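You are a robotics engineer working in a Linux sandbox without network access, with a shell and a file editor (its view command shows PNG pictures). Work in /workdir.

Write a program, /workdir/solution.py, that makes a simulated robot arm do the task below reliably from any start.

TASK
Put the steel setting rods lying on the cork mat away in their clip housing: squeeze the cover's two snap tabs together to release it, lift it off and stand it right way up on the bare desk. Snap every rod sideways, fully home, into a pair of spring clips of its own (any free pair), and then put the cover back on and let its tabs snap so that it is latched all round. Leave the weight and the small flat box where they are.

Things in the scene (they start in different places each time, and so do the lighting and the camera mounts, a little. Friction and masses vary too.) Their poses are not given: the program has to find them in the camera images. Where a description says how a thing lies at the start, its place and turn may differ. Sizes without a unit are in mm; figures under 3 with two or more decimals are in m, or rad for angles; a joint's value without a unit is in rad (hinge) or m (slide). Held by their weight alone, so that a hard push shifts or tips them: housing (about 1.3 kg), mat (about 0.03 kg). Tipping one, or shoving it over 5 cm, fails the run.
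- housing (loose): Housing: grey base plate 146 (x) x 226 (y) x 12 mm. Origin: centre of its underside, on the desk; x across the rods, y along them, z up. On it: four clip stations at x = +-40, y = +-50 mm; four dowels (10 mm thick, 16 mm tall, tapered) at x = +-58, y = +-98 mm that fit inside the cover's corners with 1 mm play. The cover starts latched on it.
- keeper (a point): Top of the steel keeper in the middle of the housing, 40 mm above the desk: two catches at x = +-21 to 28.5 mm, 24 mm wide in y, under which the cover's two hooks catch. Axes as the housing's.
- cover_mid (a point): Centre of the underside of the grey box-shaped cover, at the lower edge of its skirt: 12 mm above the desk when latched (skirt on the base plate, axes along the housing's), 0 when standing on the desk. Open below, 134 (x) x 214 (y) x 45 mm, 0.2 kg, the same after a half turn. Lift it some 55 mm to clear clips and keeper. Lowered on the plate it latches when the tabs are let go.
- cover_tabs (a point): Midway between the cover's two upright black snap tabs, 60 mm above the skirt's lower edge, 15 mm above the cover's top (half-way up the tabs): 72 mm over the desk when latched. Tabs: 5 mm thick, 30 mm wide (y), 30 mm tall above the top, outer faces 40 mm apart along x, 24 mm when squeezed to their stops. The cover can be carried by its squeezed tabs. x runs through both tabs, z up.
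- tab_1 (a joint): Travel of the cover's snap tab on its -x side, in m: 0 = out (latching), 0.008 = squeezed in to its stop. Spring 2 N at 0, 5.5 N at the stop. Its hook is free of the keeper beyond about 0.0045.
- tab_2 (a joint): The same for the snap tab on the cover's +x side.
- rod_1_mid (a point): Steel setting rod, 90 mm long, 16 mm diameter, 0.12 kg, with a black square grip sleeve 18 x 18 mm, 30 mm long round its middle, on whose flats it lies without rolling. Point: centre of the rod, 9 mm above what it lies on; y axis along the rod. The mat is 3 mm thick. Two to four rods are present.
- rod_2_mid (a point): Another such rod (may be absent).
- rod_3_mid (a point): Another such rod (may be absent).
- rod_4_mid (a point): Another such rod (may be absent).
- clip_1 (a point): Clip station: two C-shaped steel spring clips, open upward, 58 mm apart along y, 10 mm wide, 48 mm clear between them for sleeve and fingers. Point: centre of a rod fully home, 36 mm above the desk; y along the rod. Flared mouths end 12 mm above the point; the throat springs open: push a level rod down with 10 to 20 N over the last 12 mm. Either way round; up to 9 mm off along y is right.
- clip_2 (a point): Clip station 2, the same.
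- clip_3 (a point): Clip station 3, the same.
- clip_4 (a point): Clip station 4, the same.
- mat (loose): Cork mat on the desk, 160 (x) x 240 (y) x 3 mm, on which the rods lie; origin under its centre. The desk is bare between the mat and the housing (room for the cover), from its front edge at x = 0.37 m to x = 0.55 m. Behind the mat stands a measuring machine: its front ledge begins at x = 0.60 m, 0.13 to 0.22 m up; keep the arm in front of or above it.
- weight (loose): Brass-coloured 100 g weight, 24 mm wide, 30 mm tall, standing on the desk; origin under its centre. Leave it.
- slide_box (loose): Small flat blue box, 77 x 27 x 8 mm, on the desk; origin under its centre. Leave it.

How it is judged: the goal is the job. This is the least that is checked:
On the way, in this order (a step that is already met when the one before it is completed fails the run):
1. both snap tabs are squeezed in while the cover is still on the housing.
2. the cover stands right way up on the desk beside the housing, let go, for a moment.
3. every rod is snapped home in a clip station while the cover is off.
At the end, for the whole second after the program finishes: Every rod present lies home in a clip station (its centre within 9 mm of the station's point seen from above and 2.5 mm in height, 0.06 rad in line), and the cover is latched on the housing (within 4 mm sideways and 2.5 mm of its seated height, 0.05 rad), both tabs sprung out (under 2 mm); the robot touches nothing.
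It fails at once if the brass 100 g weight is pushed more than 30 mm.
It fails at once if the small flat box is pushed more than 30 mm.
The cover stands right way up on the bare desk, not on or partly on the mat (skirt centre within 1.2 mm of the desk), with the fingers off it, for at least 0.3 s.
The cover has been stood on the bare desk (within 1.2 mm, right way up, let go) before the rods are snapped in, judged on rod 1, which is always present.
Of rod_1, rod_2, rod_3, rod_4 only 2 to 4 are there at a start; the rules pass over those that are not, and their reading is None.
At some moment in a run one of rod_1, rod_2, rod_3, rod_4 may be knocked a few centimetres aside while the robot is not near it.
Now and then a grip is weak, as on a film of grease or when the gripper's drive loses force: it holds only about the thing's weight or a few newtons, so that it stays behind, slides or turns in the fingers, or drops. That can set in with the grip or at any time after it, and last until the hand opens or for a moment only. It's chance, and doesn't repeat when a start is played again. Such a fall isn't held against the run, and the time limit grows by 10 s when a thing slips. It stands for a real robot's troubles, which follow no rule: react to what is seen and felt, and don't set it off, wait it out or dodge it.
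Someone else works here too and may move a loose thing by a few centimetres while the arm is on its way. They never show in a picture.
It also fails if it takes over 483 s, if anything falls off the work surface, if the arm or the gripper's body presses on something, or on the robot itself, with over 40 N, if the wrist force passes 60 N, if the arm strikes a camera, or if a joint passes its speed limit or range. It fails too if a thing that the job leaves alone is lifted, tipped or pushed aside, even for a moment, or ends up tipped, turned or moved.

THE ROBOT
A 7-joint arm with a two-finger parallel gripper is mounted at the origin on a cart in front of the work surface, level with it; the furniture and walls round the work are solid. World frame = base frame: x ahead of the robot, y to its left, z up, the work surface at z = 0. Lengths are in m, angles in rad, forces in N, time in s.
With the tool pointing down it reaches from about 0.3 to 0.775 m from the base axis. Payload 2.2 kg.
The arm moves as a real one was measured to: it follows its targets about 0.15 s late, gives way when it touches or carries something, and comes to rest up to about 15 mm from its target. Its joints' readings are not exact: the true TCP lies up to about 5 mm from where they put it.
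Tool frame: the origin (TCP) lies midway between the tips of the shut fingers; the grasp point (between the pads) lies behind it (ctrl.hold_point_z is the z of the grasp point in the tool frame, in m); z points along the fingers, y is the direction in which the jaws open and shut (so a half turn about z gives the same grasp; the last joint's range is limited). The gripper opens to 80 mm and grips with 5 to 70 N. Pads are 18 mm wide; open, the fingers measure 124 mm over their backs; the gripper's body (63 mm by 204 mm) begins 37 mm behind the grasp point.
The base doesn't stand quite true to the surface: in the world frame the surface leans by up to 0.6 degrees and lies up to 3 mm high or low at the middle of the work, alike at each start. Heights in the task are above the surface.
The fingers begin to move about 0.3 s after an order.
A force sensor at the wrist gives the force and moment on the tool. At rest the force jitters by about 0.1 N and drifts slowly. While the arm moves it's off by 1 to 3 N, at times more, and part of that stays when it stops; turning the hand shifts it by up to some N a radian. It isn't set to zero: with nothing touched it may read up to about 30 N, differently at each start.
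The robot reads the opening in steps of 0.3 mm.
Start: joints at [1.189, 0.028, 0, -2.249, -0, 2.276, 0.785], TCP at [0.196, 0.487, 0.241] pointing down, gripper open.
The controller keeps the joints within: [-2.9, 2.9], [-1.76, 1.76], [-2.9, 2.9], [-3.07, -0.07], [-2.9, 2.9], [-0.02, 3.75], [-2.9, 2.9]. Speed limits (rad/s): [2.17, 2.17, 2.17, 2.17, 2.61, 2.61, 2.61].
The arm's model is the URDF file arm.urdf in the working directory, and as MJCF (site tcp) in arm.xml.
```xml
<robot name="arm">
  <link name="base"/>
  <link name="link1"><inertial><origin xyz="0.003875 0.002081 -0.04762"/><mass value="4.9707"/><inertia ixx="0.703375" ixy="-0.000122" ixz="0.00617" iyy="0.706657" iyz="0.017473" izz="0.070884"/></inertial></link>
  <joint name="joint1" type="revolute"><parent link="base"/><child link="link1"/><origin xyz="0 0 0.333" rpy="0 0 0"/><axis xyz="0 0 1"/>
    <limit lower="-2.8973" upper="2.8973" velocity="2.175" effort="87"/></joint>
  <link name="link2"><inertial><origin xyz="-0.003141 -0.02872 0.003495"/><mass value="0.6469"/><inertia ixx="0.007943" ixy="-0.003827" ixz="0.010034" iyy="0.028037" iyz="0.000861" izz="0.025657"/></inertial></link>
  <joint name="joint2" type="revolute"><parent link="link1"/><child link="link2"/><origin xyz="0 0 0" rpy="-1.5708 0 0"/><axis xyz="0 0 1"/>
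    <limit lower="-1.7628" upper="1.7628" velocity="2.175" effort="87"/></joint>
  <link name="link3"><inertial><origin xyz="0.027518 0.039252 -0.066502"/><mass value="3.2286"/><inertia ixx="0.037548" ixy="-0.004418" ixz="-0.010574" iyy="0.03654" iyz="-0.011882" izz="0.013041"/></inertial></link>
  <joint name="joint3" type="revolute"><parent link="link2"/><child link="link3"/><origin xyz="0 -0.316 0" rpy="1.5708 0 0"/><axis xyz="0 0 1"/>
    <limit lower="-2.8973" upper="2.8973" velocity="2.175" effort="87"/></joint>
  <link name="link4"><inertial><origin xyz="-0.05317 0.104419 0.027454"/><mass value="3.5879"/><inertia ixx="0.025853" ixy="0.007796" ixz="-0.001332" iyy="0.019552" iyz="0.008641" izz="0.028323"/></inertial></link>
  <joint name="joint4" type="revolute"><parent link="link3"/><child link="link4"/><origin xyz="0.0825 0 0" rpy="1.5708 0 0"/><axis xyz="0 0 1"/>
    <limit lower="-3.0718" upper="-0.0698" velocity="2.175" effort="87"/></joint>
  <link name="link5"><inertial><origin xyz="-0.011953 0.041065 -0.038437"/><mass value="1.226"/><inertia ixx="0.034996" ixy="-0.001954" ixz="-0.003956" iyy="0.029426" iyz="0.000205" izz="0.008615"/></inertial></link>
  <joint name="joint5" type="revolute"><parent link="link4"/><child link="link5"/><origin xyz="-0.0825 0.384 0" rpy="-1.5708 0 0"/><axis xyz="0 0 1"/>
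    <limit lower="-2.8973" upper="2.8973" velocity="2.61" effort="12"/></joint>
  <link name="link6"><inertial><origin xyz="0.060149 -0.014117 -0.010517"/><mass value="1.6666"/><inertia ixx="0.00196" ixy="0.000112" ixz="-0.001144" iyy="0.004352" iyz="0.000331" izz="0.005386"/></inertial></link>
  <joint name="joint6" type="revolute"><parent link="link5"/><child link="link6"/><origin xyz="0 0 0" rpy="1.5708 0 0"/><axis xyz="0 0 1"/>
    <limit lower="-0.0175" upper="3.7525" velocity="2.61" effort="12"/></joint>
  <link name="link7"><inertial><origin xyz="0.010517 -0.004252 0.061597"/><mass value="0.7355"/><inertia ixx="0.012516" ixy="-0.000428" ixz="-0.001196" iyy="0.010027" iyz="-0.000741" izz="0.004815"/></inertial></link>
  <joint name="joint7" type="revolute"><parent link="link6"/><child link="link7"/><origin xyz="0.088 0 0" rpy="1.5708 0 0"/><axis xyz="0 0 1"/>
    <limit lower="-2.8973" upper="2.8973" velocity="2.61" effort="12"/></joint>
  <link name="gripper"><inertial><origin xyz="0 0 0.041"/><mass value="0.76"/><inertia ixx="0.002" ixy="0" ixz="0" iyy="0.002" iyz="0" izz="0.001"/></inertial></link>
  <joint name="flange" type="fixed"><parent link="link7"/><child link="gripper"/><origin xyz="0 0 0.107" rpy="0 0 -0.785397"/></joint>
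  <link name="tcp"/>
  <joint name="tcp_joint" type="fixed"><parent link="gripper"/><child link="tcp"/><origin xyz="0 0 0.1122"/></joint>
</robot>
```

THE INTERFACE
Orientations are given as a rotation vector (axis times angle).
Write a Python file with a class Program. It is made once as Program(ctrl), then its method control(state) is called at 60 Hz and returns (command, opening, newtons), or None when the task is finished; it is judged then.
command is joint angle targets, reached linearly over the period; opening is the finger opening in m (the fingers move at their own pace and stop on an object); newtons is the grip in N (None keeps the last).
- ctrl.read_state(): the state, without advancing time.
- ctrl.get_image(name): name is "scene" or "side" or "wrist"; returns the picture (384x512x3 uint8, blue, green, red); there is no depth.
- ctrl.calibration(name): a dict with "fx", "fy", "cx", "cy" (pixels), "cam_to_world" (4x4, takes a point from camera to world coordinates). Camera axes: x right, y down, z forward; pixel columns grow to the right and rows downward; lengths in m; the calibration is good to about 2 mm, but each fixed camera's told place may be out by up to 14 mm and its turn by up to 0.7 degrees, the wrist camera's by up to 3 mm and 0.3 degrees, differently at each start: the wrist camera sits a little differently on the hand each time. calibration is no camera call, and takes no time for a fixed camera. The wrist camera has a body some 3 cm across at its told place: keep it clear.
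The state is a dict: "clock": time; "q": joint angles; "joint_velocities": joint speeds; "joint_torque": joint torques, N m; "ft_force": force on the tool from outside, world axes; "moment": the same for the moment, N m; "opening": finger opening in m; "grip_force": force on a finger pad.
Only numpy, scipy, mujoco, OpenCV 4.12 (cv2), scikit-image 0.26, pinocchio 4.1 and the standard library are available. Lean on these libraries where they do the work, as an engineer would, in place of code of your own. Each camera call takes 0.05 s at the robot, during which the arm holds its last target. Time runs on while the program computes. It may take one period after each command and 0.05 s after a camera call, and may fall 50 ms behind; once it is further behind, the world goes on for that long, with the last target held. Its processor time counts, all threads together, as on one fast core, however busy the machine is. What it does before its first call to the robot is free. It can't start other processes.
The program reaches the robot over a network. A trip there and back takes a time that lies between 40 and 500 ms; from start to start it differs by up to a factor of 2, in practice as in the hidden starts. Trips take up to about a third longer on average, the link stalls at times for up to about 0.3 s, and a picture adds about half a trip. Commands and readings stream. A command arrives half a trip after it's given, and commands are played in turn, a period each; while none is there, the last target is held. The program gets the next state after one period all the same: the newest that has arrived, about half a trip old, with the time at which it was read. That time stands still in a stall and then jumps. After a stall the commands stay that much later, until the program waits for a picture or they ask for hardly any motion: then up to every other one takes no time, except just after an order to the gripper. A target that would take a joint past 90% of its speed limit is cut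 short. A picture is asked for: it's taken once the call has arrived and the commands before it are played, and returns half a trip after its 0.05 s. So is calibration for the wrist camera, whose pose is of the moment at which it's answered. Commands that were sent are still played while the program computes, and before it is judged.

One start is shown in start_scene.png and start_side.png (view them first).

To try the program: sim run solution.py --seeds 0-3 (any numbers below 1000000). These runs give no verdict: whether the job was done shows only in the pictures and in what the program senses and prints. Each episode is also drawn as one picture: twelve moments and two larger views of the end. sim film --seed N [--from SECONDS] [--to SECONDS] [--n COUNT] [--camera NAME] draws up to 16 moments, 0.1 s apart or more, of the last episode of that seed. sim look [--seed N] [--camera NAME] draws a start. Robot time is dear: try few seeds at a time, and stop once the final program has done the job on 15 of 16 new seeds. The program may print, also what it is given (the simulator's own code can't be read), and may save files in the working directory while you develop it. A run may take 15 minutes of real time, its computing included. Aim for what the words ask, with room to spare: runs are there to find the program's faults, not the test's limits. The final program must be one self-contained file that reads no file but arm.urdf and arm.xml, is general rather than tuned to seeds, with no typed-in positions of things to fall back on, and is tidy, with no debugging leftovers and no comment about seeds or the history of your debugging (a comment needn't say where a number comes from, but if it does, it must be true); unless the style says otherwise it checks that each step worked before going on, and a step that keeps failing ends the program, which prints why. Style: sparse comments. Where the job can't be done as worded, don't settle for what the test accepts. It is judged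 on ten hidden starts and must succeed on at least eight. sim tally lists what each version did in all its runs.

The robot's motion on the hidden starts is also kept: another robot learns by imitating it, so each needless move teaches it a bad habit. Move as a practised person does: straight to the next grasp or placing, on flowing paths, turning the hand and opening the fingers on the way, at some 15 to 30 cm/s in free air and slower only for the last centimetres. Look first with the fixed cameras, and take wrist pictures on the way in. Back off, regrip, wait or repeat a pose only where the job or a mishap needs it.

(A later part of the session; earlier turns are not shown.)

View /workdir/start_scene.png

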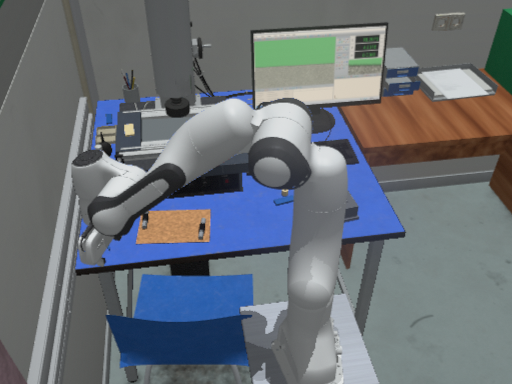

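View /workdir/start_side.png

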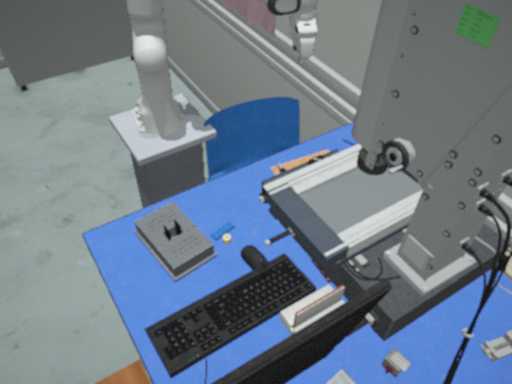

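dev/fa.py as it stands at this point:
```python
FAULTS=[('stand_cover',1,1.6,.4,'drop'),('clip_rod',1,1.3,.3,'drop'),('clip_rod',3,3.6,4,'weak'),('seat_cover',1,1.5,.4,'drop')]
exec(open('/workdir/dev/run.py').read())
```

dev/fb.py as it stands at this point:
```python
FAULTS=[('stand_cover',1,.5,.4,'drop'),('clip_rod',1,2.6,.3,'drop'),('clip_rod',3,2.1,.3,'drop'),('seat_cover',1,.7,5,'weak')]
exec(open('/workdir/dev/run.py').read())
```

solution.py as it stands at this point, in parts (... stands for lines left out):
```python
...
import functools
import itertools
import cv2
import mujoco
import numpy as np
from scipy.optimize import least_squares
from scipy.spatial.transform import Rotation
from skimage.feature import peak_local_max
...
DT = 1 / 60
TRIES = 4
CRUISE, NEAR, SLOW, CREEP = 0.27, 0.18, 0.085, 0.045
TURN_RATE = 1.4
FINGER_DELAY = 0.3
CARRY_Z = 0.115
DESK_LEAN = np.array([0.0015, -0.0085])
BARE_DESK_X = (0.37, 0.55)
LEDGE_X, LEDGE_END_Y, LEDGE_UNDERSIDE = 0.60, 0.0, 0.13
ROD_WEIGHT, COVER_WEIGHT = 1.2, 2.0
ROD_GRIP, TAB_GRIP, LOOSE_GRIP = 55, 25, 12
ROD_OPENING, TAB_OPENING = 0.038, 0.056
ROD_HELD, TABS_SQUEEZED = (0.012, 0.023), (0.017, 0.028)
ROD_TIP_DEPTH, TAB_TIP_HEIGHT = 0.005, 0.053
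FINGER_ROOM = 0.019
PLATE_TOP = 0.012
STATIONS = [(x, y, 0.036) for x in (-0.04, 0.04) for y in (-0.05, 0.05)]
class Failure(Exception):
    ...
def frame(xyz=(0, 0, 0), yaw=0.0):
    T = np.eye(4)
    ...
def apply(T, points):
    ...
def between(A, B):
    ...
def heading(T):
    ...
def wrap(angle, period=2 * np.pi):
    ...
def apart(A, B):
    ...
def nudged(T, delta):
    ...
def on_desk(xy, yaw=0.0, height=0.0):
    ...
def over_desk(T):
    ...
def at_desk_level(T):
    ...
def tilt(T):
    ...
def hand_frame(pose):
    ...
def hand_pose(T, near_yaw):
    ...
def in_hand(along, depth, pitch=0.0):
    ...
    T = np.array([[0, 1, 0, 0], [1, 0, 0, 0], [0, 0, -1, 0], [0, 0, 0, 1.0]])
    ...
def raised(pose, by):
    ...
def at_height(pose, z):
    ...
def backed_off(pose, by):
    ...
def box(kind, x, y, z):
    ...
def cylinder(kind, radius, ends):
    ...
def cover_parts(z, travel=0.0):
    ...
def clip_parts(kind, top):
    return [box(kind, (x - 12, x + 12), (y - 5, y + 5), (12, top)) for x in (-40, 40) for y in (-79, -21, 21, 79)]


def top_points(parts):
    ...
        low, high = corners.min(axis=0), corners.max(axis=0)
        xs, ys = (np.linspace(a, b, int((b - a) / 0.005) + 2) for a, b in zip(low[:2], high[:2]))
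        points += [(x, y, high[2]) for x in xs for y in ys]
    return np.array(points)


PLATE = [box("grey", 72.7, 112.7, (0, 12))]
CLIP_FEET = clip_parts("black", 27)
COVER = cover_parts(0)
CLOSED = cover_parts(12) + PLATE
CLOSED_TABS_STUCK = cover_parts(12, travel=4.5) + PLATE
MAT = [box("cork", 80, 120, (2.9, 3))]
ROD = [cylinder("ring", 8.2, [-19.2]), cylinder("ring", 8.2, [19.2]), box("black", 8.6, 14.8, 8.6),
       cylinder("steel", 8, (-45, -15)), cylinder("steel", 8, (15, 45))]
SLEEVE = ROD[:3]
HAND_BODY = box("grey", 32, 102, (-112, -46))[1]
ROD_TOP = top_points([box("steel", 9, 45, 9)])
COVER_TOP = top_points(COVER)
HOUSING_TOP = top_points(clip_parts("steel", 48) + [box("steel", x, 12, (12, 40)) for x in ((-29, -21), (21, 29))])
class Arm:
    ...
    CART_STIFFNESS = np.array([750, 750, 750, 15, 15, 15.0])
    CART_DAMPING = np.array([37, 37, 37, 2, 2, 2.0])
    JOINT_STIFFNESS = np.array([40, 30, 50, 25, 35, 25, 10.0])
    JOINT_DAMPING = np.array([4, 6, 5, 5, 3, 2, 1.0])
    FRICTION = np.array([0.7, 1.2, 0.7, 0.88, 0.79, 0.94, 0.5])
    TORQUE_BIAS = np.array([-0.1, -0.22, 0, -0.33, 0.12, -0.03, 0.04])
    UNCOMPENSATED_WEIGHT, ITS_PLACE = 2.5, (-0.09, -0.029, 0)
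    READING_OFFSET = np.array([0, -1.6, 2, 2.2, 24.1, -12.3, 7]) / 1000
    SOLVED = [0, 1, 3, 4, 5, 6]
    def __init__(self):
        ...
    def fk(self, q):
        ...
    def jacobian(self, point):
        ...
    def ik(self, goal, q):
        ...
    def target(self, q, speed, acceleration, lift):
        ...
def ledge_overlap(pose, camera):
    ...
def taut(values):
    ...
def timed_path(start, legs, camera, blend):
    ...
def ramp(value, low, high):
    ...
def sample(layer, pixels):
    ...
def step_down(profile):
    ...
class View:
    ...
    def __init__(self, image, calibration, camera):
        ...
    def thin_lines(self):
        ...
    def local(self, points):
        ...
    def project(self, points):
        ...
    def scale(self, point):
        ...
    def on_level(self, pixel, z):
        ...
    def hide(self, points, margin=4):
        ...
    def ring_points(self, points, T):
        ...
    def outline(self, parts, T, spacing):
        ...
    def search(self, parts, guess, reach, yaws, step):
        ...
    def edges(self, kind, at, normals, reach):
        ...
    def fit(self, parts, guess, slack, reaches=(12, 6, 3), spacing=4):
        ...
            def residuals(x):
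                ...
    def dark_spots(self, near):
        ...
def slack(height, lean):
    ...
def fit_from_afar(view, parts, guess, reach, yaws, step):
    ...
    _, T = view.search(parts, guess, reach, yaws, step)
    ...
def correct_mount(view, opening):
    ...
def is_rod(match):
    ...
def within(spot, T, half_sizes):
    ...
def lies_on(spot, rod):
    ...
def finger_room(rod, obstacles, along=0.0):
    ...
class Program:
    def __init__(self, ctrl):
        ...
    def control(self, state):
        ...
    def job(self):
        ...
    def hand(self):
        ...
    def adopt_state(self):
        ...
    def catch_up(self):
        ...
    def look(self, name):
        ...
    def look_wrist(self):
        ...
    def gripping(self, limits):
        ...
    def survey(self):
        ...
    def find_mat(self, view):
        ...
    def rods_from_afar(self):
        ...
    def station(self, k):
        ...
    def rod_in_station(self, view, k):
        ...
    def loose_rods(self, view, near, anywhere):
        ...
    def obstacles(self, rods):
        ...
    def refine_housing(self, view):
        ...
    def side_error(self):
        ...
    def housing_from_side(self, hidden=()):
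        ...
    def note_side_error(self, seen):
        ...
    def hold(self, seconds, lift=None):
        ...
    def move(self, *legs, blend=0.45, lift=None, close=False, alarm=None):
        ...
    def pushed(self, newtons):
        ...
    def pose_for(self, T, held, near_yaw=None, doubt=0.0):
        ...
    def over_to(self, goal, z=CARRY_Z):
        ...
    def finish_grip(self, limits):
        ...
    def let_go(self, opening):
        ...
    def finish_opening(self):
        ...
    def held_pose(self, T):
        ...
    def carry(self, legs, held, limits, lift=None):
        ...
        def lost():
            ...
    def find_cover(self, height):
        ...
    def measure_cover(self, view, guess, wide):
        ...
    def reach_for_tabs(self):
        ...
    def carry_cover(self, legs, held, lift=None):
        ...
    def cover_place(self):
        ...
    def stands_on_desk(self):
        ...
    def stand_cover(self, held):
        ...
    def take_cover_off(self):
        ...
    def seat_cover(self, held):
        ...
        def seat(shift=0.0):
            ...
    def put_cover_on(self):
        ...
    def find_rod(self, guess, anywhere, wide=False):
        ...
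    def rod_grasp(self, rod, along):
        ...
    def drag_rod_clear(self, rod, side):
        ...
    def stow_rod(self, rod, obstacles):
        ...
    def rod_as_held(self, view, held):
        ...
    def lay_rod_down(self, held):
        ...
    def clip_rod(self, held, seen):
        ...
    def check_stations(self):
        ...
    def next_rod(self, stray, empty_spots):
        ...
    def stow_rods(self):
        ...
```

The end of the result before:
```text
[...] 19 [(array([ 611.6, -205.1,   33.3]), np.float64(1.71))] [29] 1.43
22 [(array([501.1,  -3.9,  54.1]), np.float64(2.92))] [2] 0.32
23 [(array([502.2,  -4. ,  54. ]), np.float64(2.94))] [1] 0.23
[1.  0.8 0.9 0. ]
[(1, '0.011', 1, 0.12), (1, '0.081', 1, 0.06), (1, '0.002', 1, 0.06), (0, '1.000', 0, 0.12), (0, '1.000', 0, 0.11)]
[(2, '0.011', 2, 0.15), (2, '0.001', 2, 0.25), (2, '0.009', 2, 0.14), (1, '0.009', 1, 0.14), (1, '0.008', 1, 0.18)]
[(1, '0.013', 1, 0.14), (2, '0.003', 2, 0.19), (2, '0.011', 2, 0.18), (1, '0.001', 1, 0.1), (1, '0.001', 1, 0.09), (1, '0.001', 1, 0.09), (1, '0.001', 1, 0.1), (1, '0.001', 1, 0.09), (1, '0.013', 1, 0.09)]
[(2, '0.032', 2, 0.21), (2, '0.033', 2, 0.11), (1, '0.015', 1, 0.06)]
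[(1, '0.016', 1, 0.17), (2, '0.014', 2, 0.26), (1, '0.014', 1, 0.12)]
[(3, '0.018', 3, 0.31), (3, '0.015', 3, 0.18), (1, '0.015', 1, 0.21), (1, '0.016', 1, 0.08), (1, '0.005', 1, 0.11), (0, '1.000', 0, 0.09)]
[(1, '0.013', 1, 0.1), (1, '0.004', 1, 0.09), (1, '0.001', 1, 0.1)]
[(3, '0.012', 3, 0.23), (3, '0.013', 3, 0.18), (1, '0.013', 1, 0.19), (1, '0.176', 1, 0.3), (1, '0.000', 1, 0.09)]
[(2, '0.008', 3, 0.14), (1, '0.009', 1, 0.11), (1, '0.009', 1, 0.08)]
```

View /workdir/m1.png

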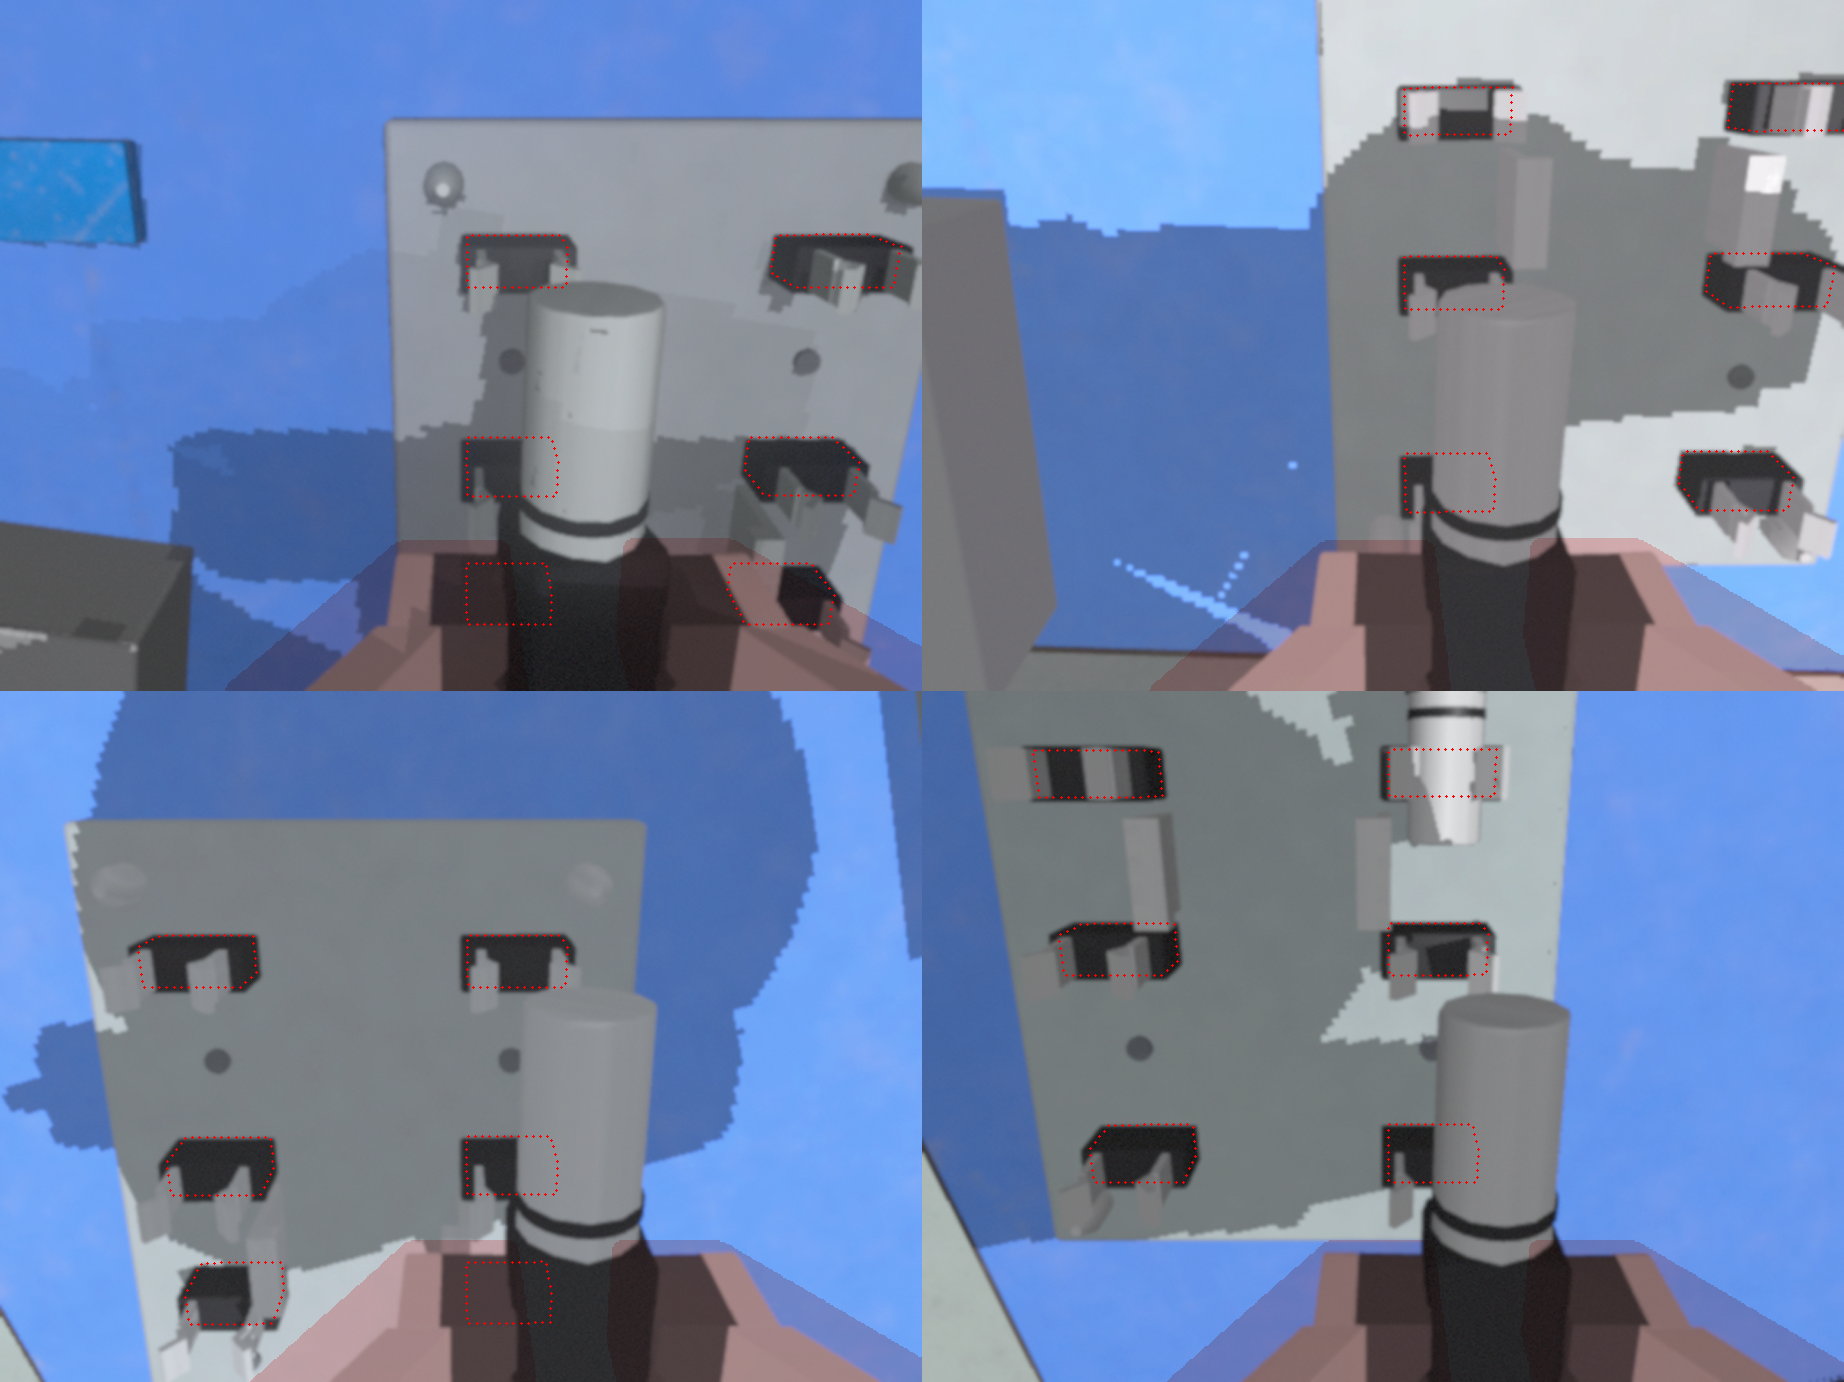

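```bash
cd /workdir; sed -i 's/(x - 12, x + 12), (y - 5, y + 5), (12, top)) for x in (-40, 40) for y/(x - 13, x + 13), (y - 5, y + 5), (12, top)) for x in (-40, 40) for y/; s/clip_parts("black", 27)/clip_parts("black", 28)/' solution.py;  python3 dev/replay.py | grep plate | cut -c1-34 | awk '{printf "%s | ", $0} NR%5==0{print ""}'; sim run dev/fa.py --seeds 8 & sim run dev/fb.py --seeds 9; wait
```

```text
  plate 12 True [-0.  0.] [] 0.12 |   plate 13 True [ 0.2 -0.4] [] 0.1 |   plate 18 True [ 0.1 -1.1] [] 0.1 |   plate 19 True [ 0.5 -0.8] [] 0.1 |   plate 24 True [ 0.3 -0.6] [] 0.1 | 
  plate 11 True [-0.4 -0.1] [] 0.1 |   plate 15 True [ 0.1 -0.2] [] 0.1 |   plate 19 True [-0.5 -0.4] [] 0.1 |   plate 23 True [-0.2 -0.4] [] 0.1 |   plate 24 True [-0.1 -0.5] [array | 
  plate 25 True [-0.5 -0.1] [] 0.1 |   plate 26 True [-0.4 -0.1] [] 0.1 |   plate 27 True [ 0.1 -0.6] [array |   plate 11 True [0.3 0.1] [] 0.13 |   plate 35 True [-0.1  0.3] [] 0.1 | 
  plate 39 True [-0.   0.1] [] 0.1 |   plate 41 True [-0.3 -0. ] [array |   plate 7 True [-0.4 -0.4] [] 0.11 |   plate 11 True [ 0.1 -0.4] [] 0.1 |   plate 15 True [-2.2 -0.8] [] 0.1 | 
  plate 17 True [-2.5 -0.6] [None, |   plate 7 True [-0.3 -0.4] [] 0.11 |   plate 11 True [ 0.2 -0.5] [] 0.1 |   plate 15 True [-0.4 -0.5] [] 0.1 |   plate 17 True [ 0.5 -0.5] [None, | 
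  plate 18 True [-10.6   1.3] [] 0 |   plate 19 True [16.8 -3.3] [] 0.1 |   plate 21 True [ 0.6 -0.5] [None, |   plate 7 True [-0.4 -0.5] [] 0.13 |   plate 11 True [-0.2 -0.3] [] 0.1 | 
  plate 15 True [-0.1 -0.8] [] 0.1 |   plate 19 True [ 0.5 -0.8] [] 0.1 |   plate 20 True [ 0.  -0.5] [array |   plate 24 True [ 0.  -0.5] [array |   plate 25 True [ 0.1 -0.8] [] 0.1 | 
  plate 26 True [11.8 -3.5] [] 0.1 |   plate 27 True [ 0.3 -0.8] [] 0.1 |   plate 32 True [ 0.5 -0.8] [] 0.1 |   plate 35 True [-1.2 -1.8] [] 0.1 |   plate 36 True [-1.6 -1.4] [] 0.1 | 
  plate 7 True [-0.3 -0.4] [] 0.1 |   plate 13 True [ 0.1 -0.1] [] 0.1 |   plate 15 True [ 0.2 -0.4] [None, |   plate 7 False [ 30. -25.] [] 0.1 |   plate 11 True [-1.3  0.4] [] 0.1 | 
  plate 15 True [-1.3  0.4] [] 0.1 |   plate 20 True [-1.5  0.1] [] 0.1 |   plate 21 True [-1.6  0.4] [array |   plate 7 True [-0.4 -0.1] [] 0.09 |   plate 11 True [32.3 -8.8] [] 0.1 | 
  plate 15 True [-0.6 -0.5] [] 0.1 |   plate 17 True [-0.1 -0.6] [None, | seed 9: ran (92.21 s, 4.58 s of it while the program computed)
  peaks (forces smoothed over 0.04 s; joint_speed as a share of its limit): {'wrist_N': 18.46, 'joint_speed': 0.7}; upsets: ['rod_4 knocked at 53.0 s']
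  printed:
    /workdir/d/r_7711447
    Done: 2 rods clipped in, cover latched.
seed 9 drawn, picture: /workdir/pics/film_20_9.png
1 run
seed 8: ran (95.9 s, 2.23 s of it while the program computed)
  peaks (forces smoothed over 0.04 s; joint_speed as a share of its limit): {'wrist_N': 19.37, 'joint_speed': 0.67}; upsets: ['rod_3 knocked at 18.3 s']
  printed:
    /workdir/d/r_7735853
    Done: 3 rods clipped in, cover latched.
seed 8 drawn, picture: /workdir/pics/film_21_8.png
1 run
```

```bash
cd /workdir; for r in 7711447 7735853; do grep -v -E "adopt|side PLATE|scene MAT| \[ *0 +0 +[0-9]+( +[0-9]+ +[0-9]+)?\]|next_rod|-> \.\.|carry_cover$|stow_rod ->" d/r_$r.txt | cut -c1-130; done
```

View /workdir/pics/film_21_8.png

```text
  0.39    fit 0 side CLOSED [ 564.2 -246.4    0.2] [-8.5 -1.2] 1.737 [100  36  45  96]
  1.44 take_cover_off
  1.44 find_cover
  5.61    fit 2 wrist CLOSED [ 568.7 -251.1    0.4] [-9.6  0.2] 1.735 [100  82  68   0]
  5.61 find_cover -> True
  5.61 reach_for_tabs
  6.88 reach_for_tabs -> True
  7.54 FAULT drop in 0.5
  7.54 stand_cover
 10.20    sync err [ 1.3 -1.1  1.9 -0.3 -5.1  3.6] F [-2.8 -0.4 -3.4] o 0.0005
 10.20 carry_cover -> False
 10.20 stand_cover -> False
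 11.38 find_cover
 13.57    fit 4 wrist CLOSED [ 544.6 -157.     0.8] [-8.3 -1.4] -0.997 [42  9 14  0]
 13.57    fit 4 wrist CLOSED_TABS_STUCK [ 522.4 -165.5   -8.4] [-8.9 -1.4] -0.997 [66  0  0  0]
 13.57    fit 4 wrist COVER [ 519.2 -165.4    0.4] [-8.5 -1.4] -0.997 [39  0  0]
 13.57    fit 4 wrist COVER [ 539.3 -176.6   37.2] [-339.9  -59.8] -1.214 [62  2  0]
 13.57    fit 4 wrist COVER [ 534.7 -160.7    8.1] [ 82.1 190. ] -0.873 [41 14  9]
 13.57    fit 4 wrist COVER [ 549.4 -193.9   75. ] [-290.9 -168.5] -1.177 [77  0 34]
 15.46    fit 5 wrist CLOSED [ 518.5 -216.3   -0.5] [-9.1 -1.1] -2.744 [31  0  0  0]
 15.46    fit 5 wrist CLOSED_TABS_STUCK [ 518.5 -216.4   -0.6] [-9.1 -1.1] -2.744 [31  0  0  0]
 15.46    fit 5 wrist COVER [ 526.9 -159.9   -0.1] [-8.6 -1.3] -0.998 [37  0  0]
 15.46    fit 5 wrist COVER [ 542.9 -161.    20. ] [-173.7  249. ] -1.004 [ 62 100  73]
 15.46 find_cover -> False
 15.46 reach_for_tabs
 18.07 reach_for_tabs -> True
 18.73 stand_cover
 21.15 carry_cover -> True
 21.51    sync err [  2.   -1.    0.6  -0.3 -10.    4.3] F [-2.6 -0.7 -0.7] o 0.0215
 21.51 stand_cover -> True
 21.75 take_cover_off -> None
 21.75 stow_rods
 22.33 scene rods [(539, 438), (513, 307)]
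 22.48 find_rod
 25.12    fit 8 wrist ROD [506.7 297.7  12.9] [-7.8  1.5] 1.536 [100 100  93  85 100]
 25.12 stow_rod
 27.02 FAULT drop in 2.6
 27.02 clip_rod
 30.62 clip_rod -> [ 611.  -203.5   36.8]
 31.63 find_rod
 32.76    fit 11 wrist PLATE [ 568.7 -250.7    0.4] [-8.5 -1.5] 1.737 [96]
 32.76    fit 11 wrist SLEEVE [ 611.9 -204.5   36.5] [-9.6 -2.5] 1.738 [87 75 46]
 32.76    fit 11 wrist SLEEVE [ 616.1 -202.5   45.7] [-9.  -2.2] 1.737 [ 0 75 40]
 32.76 stow_rod
 35.12 clip_rod
 36.45    fit 12 wrist ROD [-0.5  0.6 -2.8] [-69.3   0.2] 1.573 [ 0 85  7  0 50]
 36.45    fit 12 wrist PLATE [ 568.8 -250.6    0.4] [-8.5 -1.5] 1.736 [95]
 38.52    sync err [-1.5  0.3 -1.   2.3  2.5  0.4] F [-6.8 -4.   9.9] o 0.0223
 38.52 clip_rod -> None
 39.33 scene rods [(539, 438)]
 39.33 find_rod
 43.40    fit 14 wrist ROD [529.3 426.3  13.4] [-7.7 -1.7] 1.481 [100 100  91  97  97]
 43.40 stow_rod
 45.24 FAULT drop in 2.1
 45.24 clip_rod
 49.13 clip_rod -> [ 512.6 -219.5   36. ]
 50.16 find_rod
 51.33    fit 17 wrist PLATE [ 568.8 -250.7    0.4] [-8.5 -1.5] 1.736 [95]
 51.33 find_rod -> None
 51.33 find_rod
 53.40    fit 18 wrist PLATE [ 569.  -250.8    0.4] [-8.5 -1.5] 1.735 [100]
 53.40    fit 18 wrist ROD [ 611.3 -200.9   51.7] [  -9.7 -236.6] 1.869 [ 0 62 81  0 51]
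 53.40    fit 18 wrist ROD [475.  -45.2  54. ] [-9.9 -1.6] 2.244 [  0 100  86   0  53]
 53.40 find_rod -> None
 53.40 find_rod
 55.25    fit 19 wrist PLATE [ 569.1 -250.9    0.4] [-8.5 -1.5] 1.736 [99]
 55.25    fit 19 wrist ROD [ 610.8 -203.1   33. ] [-86.2 407.3] 1.795 [100  87  88  35  44]
 55.25    fit 19 wrist ROD [ 611.  -203.3   35.1] [-76.5 394.5] 1.8 [88 77 90 32 48]
 55.25    fit 19 wrist ROD [ 613.6 -205.    49.1] [-246.3  219.3] 1.71 [75 87 72 17 55]
 55.25    fit 19 wrist ROD [ 610.9 -205.2   32. ] [33.1 83. ] 1.754 [87 87 69 33 70]
 55.25    fit 19 wrist ROD [ 611.1 -203.3   35.2] [-89.9 389.2] 1.792 [88 77 88 35 37]
 55.25    fit 19 wrist ROD [ 612.7 -204.3   43.1] [-186.4  291.1] 1.739 [75 87 80 27 55]
 55.25 find_rod -> None
 55.25 find_rod
 57.98    fit 20 wrist ROD [481.6 -14.1  54. ] [-7.7 -1.5] -0.013 [12  0 39 12  0]
 57.98    fit 20 wrist ROD [474.  -46.3  53.9] [-11.   -2.2] 2.27 [ 88 100  52  64  48]
 57.98 find_rod
 59.78    fit 21 wrist ROD [473.9 -46.   53.7] [ -2.1 -10.6] 2.264 [ 87 100  70  73  27]
 59.78 stow_rod
 62.12 lay_rod_down
 63.60 scene rods []
 67.22 lay_rod_down -> [478.9 253.1  11.9]
 68.14 find_rod
 69.81    fit 23 wrist ROD [478.7 253.5  12.3] [-10.2  -3.7] 1.579 [100 100  88 100 100]
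 69.81 stow_rod
 71.69 clip_rod
 74.92    fit 25 wrist ROD [-0.2  0.5 -4.4] [-28.    0.5] 1.574 [  0 100  72   0  56]
 74.92    fit 25 wrist PLATE [ 568.8 -250.8    0.4] [-8.5 -1.5] 1.736 [94]
 76.85    sync err [-1.2  0.3 -0.9  2.   1.5 -0.2] F [-7.2 -4.1 10.2] o 0.0177
 76.85 clip_rod -> None
 77.67 scene rods []
 77.67 check_stations
 79.50    fit 27 wrist PLATE [ 569.1 -250.8    0.4] [-8.5 -1.5] 1.736 [98]
 79.50    fit 27 wrist SLEEVE [ 610.7 -201.3   36.6] [-7.8 -0.9] 1.735 [87 87 45]
 79.50    fit 27 wrist SLEEVE [ 611.  -201.6   38.7] [-8.  -1.2] 1.734 [87 87 40]
 79.50    fit 27 wrist SLEEVE [ 512.7 -219.7   36.3] [-9.8 -0.6] 1.737 [87 75 58]
 79.50    fit 27 wrist SLEEVE [ 517.9 -219.9   45.9] [-9.4 -3. ] 1.732 [87  0 60]
 79.50 check_stations -> None
 79.50 stow_rods -> None
 79.50 put_cover_on
 79.50 find_cover
 81.78    fit 28 wrist COVER [462.  -14.3  -0.1] [-11.7  -1.3] 0.003 [100  82  84]
 81.78 find_cover -> False
 81.78 reach_for_tabs
 82.99 reach_for_tabs -> True
 83.67 FAULT weak in 0.7
 83.67 seat_cover
 85.55 carry_cover -> True
 88.02    sync err [-0.7  0.1 -0.8  1.9 -0.  -0.7] F [-5.3 -4.1 -0.6] o 0.0253
 88.02 seat_cover -> True
 88.98 find_cover
 90.48    fit 31 wrist CLOSED [ 568.3 -251.2    0.4] [-8.1  0.9] -1.408 [100  94  81   0]
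 90.48 find_cover -> True
 90.48 put_cover_on -> None
mount [ 69.2 -15.  -90.5]
  0.32    fit 0 side CLOSED [ 577.4 -303.1    0.2] [-8.5 -1.2] 1.737 [100  45  63  98]
  1.11 take_cover_off
  1.11 find_cover
  5.54    fit 2 wrist CLOSED [ 585.  -292.2    0.3] [-7.2 -1.5] 1.739 [100  84  84   0]
  5.54 find_cover -> True
  5.54 reach_for_tabs
  6.84 reach_for_tabs -> True
  7.39 FAULT drop in 1.6
  7.39 stand_cover
 10.07 carry_cover -> True
 10.34    sync err [ 1.7 -1.3  4.  -1.9 -7.   4.8] F [ 2.4 -0.2 10.3] o 0.0212
 10.34 stand_cover -> False
 11.22 find_cover
 12.58    fit 4 wrist COVER [462.  -57.2  -0.5] [-11.2  -0.9] 0.002 [100  81  88]
 12.58 find_cover -> False
 12.58 take_cover_off -> None
 12.58 stow_rods
 13.08 scene rods [(547, 269), (591, 210), (527, 144)]
 13.08 find_rod
 15.28    fit 6 wrist ROD [554.  220.6  11.6] [-7.9 -2.7] 1.554 [100 100  91 100 100]
 15.28    fit 6 wrist ROD [493.7 155.   12. ] [-9.  0.] 1.486 [100 100  91 100 100]
 15.28 stow_rod
 17.07 FAULT drop in 1.3
 17.07 clip_rod
 20.43    sync err [-0.  -0.5  1.4 -2.   0.5 -3.3] F [-2.8  5.4  3.8] o 0.0005
 20.43 clip_rod -> [492.9 -50.5  19.6]
 21.33 find_rod
 23.35    fit 8 wrist ROD [493.4 -78.3   8.5] [-8.7 -1.4] -0.027 [ 0 50 40 18 32]
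 23.35    fit 8 wrist ROD [491.  -59.   53.8] [-3.2 -1.5] -0.011 [100  87  87  42  81]
 23.35 stow_rod
 25.35 lay_rod_down
 26.67 scene rods [(555, 351), (591, 210)]
 30.54 lay_rod_down -> [490.  284.7  12.1]
 31.29 find_rod
 32.80    fit 10 wrist ROD [519.  359.3  11.2] [-7.1 -3.8] 1.442 [100 100  93  95 100]
 32.80    fit 10 wrist ROD [489.3 284.6  12.4] [-9.1 -3.6] 1.576 [100 100  93 100  94]
 32.80    fit 10 wrist ROD [551.2 217.5  12.3] [-7.5  0.7] 1.556 [100 100  92  75 100]
 32.80 stow_rod
 34.58 clip_rod
 38.03    fit 12 wrist ROD [ 0.1  0.1 -5. ] [1.9 0.3] 1.571 [  0 100  80   0  35]
 38.03    fit 12 wrist PLATE [ 585.  -292.     0.3] [-8.5 -1.5] 1.74 [96]
 39.95    sync err [-1.4  0.4 -0.7  2.3  1.7  0.9] F [-5.4  5.5 17.8] o 0.0177
 39.95 clip_rod -> None
 40.63 scene rods [(555, 351), (591, 210)]
 40.71 find_rod
 44.39    fit 14 wrist ROD [552.7 218.1  11.9] [-9.  -0.8] 1.552 [100 100  84  94 100]
 44.39    fit 14 wrist ROD [520.5 359.7  13. ] [-7.6  0.6] 1.443 [100 100  95 100  88]
 44.39 stow_rod
 46.17 FAULT weak in 3.6
 46.17 clip_rod
 49.82    fit 16 wrist ROD [-0.7  0.2 -5.9] [38.9  0.4] 1.572 [  0 100  88   0  43]
 49.82    fit 16 wrist PLATE [ 585.1 -292.4    0.3] [-8.5 -1.5] 1.738 [95]
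 51.62    sync err [-1.9  1.  -4.3  4.2  3.7 -0.3] F [-2.8  6.6 13.7] o 0.018
 51.62 clip_rod -> None
 52.32 scene rods [(591, 210)]
 52.38 find_rod
 55.76    fit 18 wrist ROD [553.2 219.6  12.2] [-8.5 -0.3] 1.555 [100 100  93  91  90]
 55.76 stow_rod
 57.47 clip_rod
 60.99    fit 20 wrist ROD [-0.2  0.1 -5.8] [-44.6   0.4] 1.572 [  0 100  75   0  62]
 60.99    fit 20 wrist PLATE [ 585.3 -292.1    0.3] [-8.5 -1.5] 1.74 [98]
 62.76    sync err [-1.2  0.6 -1.2  2.4  1.4  0.2] F [-4.9  6.4 18. ] o 0.0177
 62.76 clip_rod -> None
 63.43 scene rods []
 63.49 check_stations
 65.08    fit 22 wrist PLATE [ 585.1 -292.2    0.3] [-8.5 -1.5] 1.739 [97]
 65.08    fit 22 wrist SLEEVE [ 640.5 -323.9   35.5] [-7.8 -0.9] 1.739 [100 100  79]
 65.08    fit 22 wrist SLEEVE [ 626.8 -244.4   36.4] [-8.7  1.1] 1.738 [100 100  79]
 65.08    fit 22 wrist SLEEVE [ 528.2 -261.3   36.7] [-10.4  -1.6] 1.741 [100 100  67]
 65.08 check_stations -> None
 65.08 stow_rods -> None
 65.08 put_cover_on
 65.08 find_cover
 67.12    fit 23 wrist COVER [459.5 -55.2   2.2] [-9.5 -2.6] 0.014 [36 80 81]
 67.12    fit 23 wrist COVER [460.1 -57.1  -0.4] [-14.    2.7] 0.001 [100  85  75]
 67.12 find_cover -> False
 67.12 reach_for_tabs
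 68.43 reach_for_tabs -> True
 68.98 FAULT drop in 1.5
 68.98 seat_cover
 70.85 carry_cover -> True
 71.29 seat_cover -> False
 71.29 stand_cover
 72.83    sync err [ 0.2 -0.6  2.4 -2.4 -3.3 10.7] F [-2.2  2.2  3.8] o 0.0005
 72.83 carry_cover -> False
 72.83 stand_cover -> False
 73.89 find_cover
 75.33    fit 26 wrist CLOSED [ 584.7 -292.9    9.7] [ 7.9 -2.9] -1.401 [100   0  71   0]
 75.33    fit 26 wrist CLOSED_TABS_STUCK [ 588.5 -292.2    9.7] [ 7.  -2.6] -1.401 [89 35 15  0]
 75.33    fit 26 wrist COVER [ 593.1 -285.9    3. ] [-8.5 -1.8] -1.408 [35  3 20]
 75.33    fit 26 wrist COVER [ 578.9 -291.8   24.1] [ 27.6 -92. ] -1.403 [100  40  22]
 75.33    fit 26 wrist COVER [ 578.8 -291.8   24.1] [ 27.6 -92. ] -1.403 [100  40  22]
 75.33    fit 26 wrist COVER [ 617.6 -244.5   55.3] [-383.7 -232.9] -1.315 [ 0 20 57]
 75.33 find_cover -> False
 75.33 reach_for_tabs
 77.02 reach_for_tabs -> True
 77.59 stand_cover
 80.22 carry_cover -> True
 80.47    sync err [ 0.5 -0.7  1.5 -0.1 -4.2  1.6] F [ 0.7 -0.6  6.7] o 0.0215
 80.47 stand_cover -> True
 81.34 stow_rods
 81.75 scene rods []
 81.75 check_stations
 84.05    fit 28 wrist PLATE [ 585.  -292.2    0.3] [-8.5 -1.5] 1.739 [97]
 84.05    fit 28 wrist SLEEVE [ 640.4 -323.9   35.6] [-7.7 -1. ] 1.74 [100 100  79]
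 84.05    fit 28 wrist SLEEVE [ 626.8 -244.4   36.3] [-8.7  0.8] 1.738 [100 100  80]
 84.05    fit 28 wrist SLEEVE [ 528.2 -261.3   36.7] [-10.4  -1.5] 1.741 [100 100  68]
 84.05 check_stations -> None
 84.05 stow_rods -> None
 84.05 find_cover
 86.12    fit 29 wrist COVER [460.3 -55.   -0.5] [-12.  -0.] -0.001 [100  83  78]
 86.12 find_cover -> False
 86.12 reach_for_tabs
 87.36 reach_for_tabs -> True
 87.92 seat_cover
 89.82 carry_cover -> True
 92.04    sync err [-0.2 -0.6 -0.   1.2 -2.4 -0.6] F [-3.4  6.   8.4] o 0.0215
 92.04 seat_cover -> True
 92.94 find_cover
 94.27    fit 32 wrist CLOSED [ 584.7 -293.2    0.3] [-7.6  2.1] -1.403 [100 100  83   0]
 94.27 find_cover -> True
 94.27 put_cover_on -> None
mount [ 70.  -12.9 -90.6]
```

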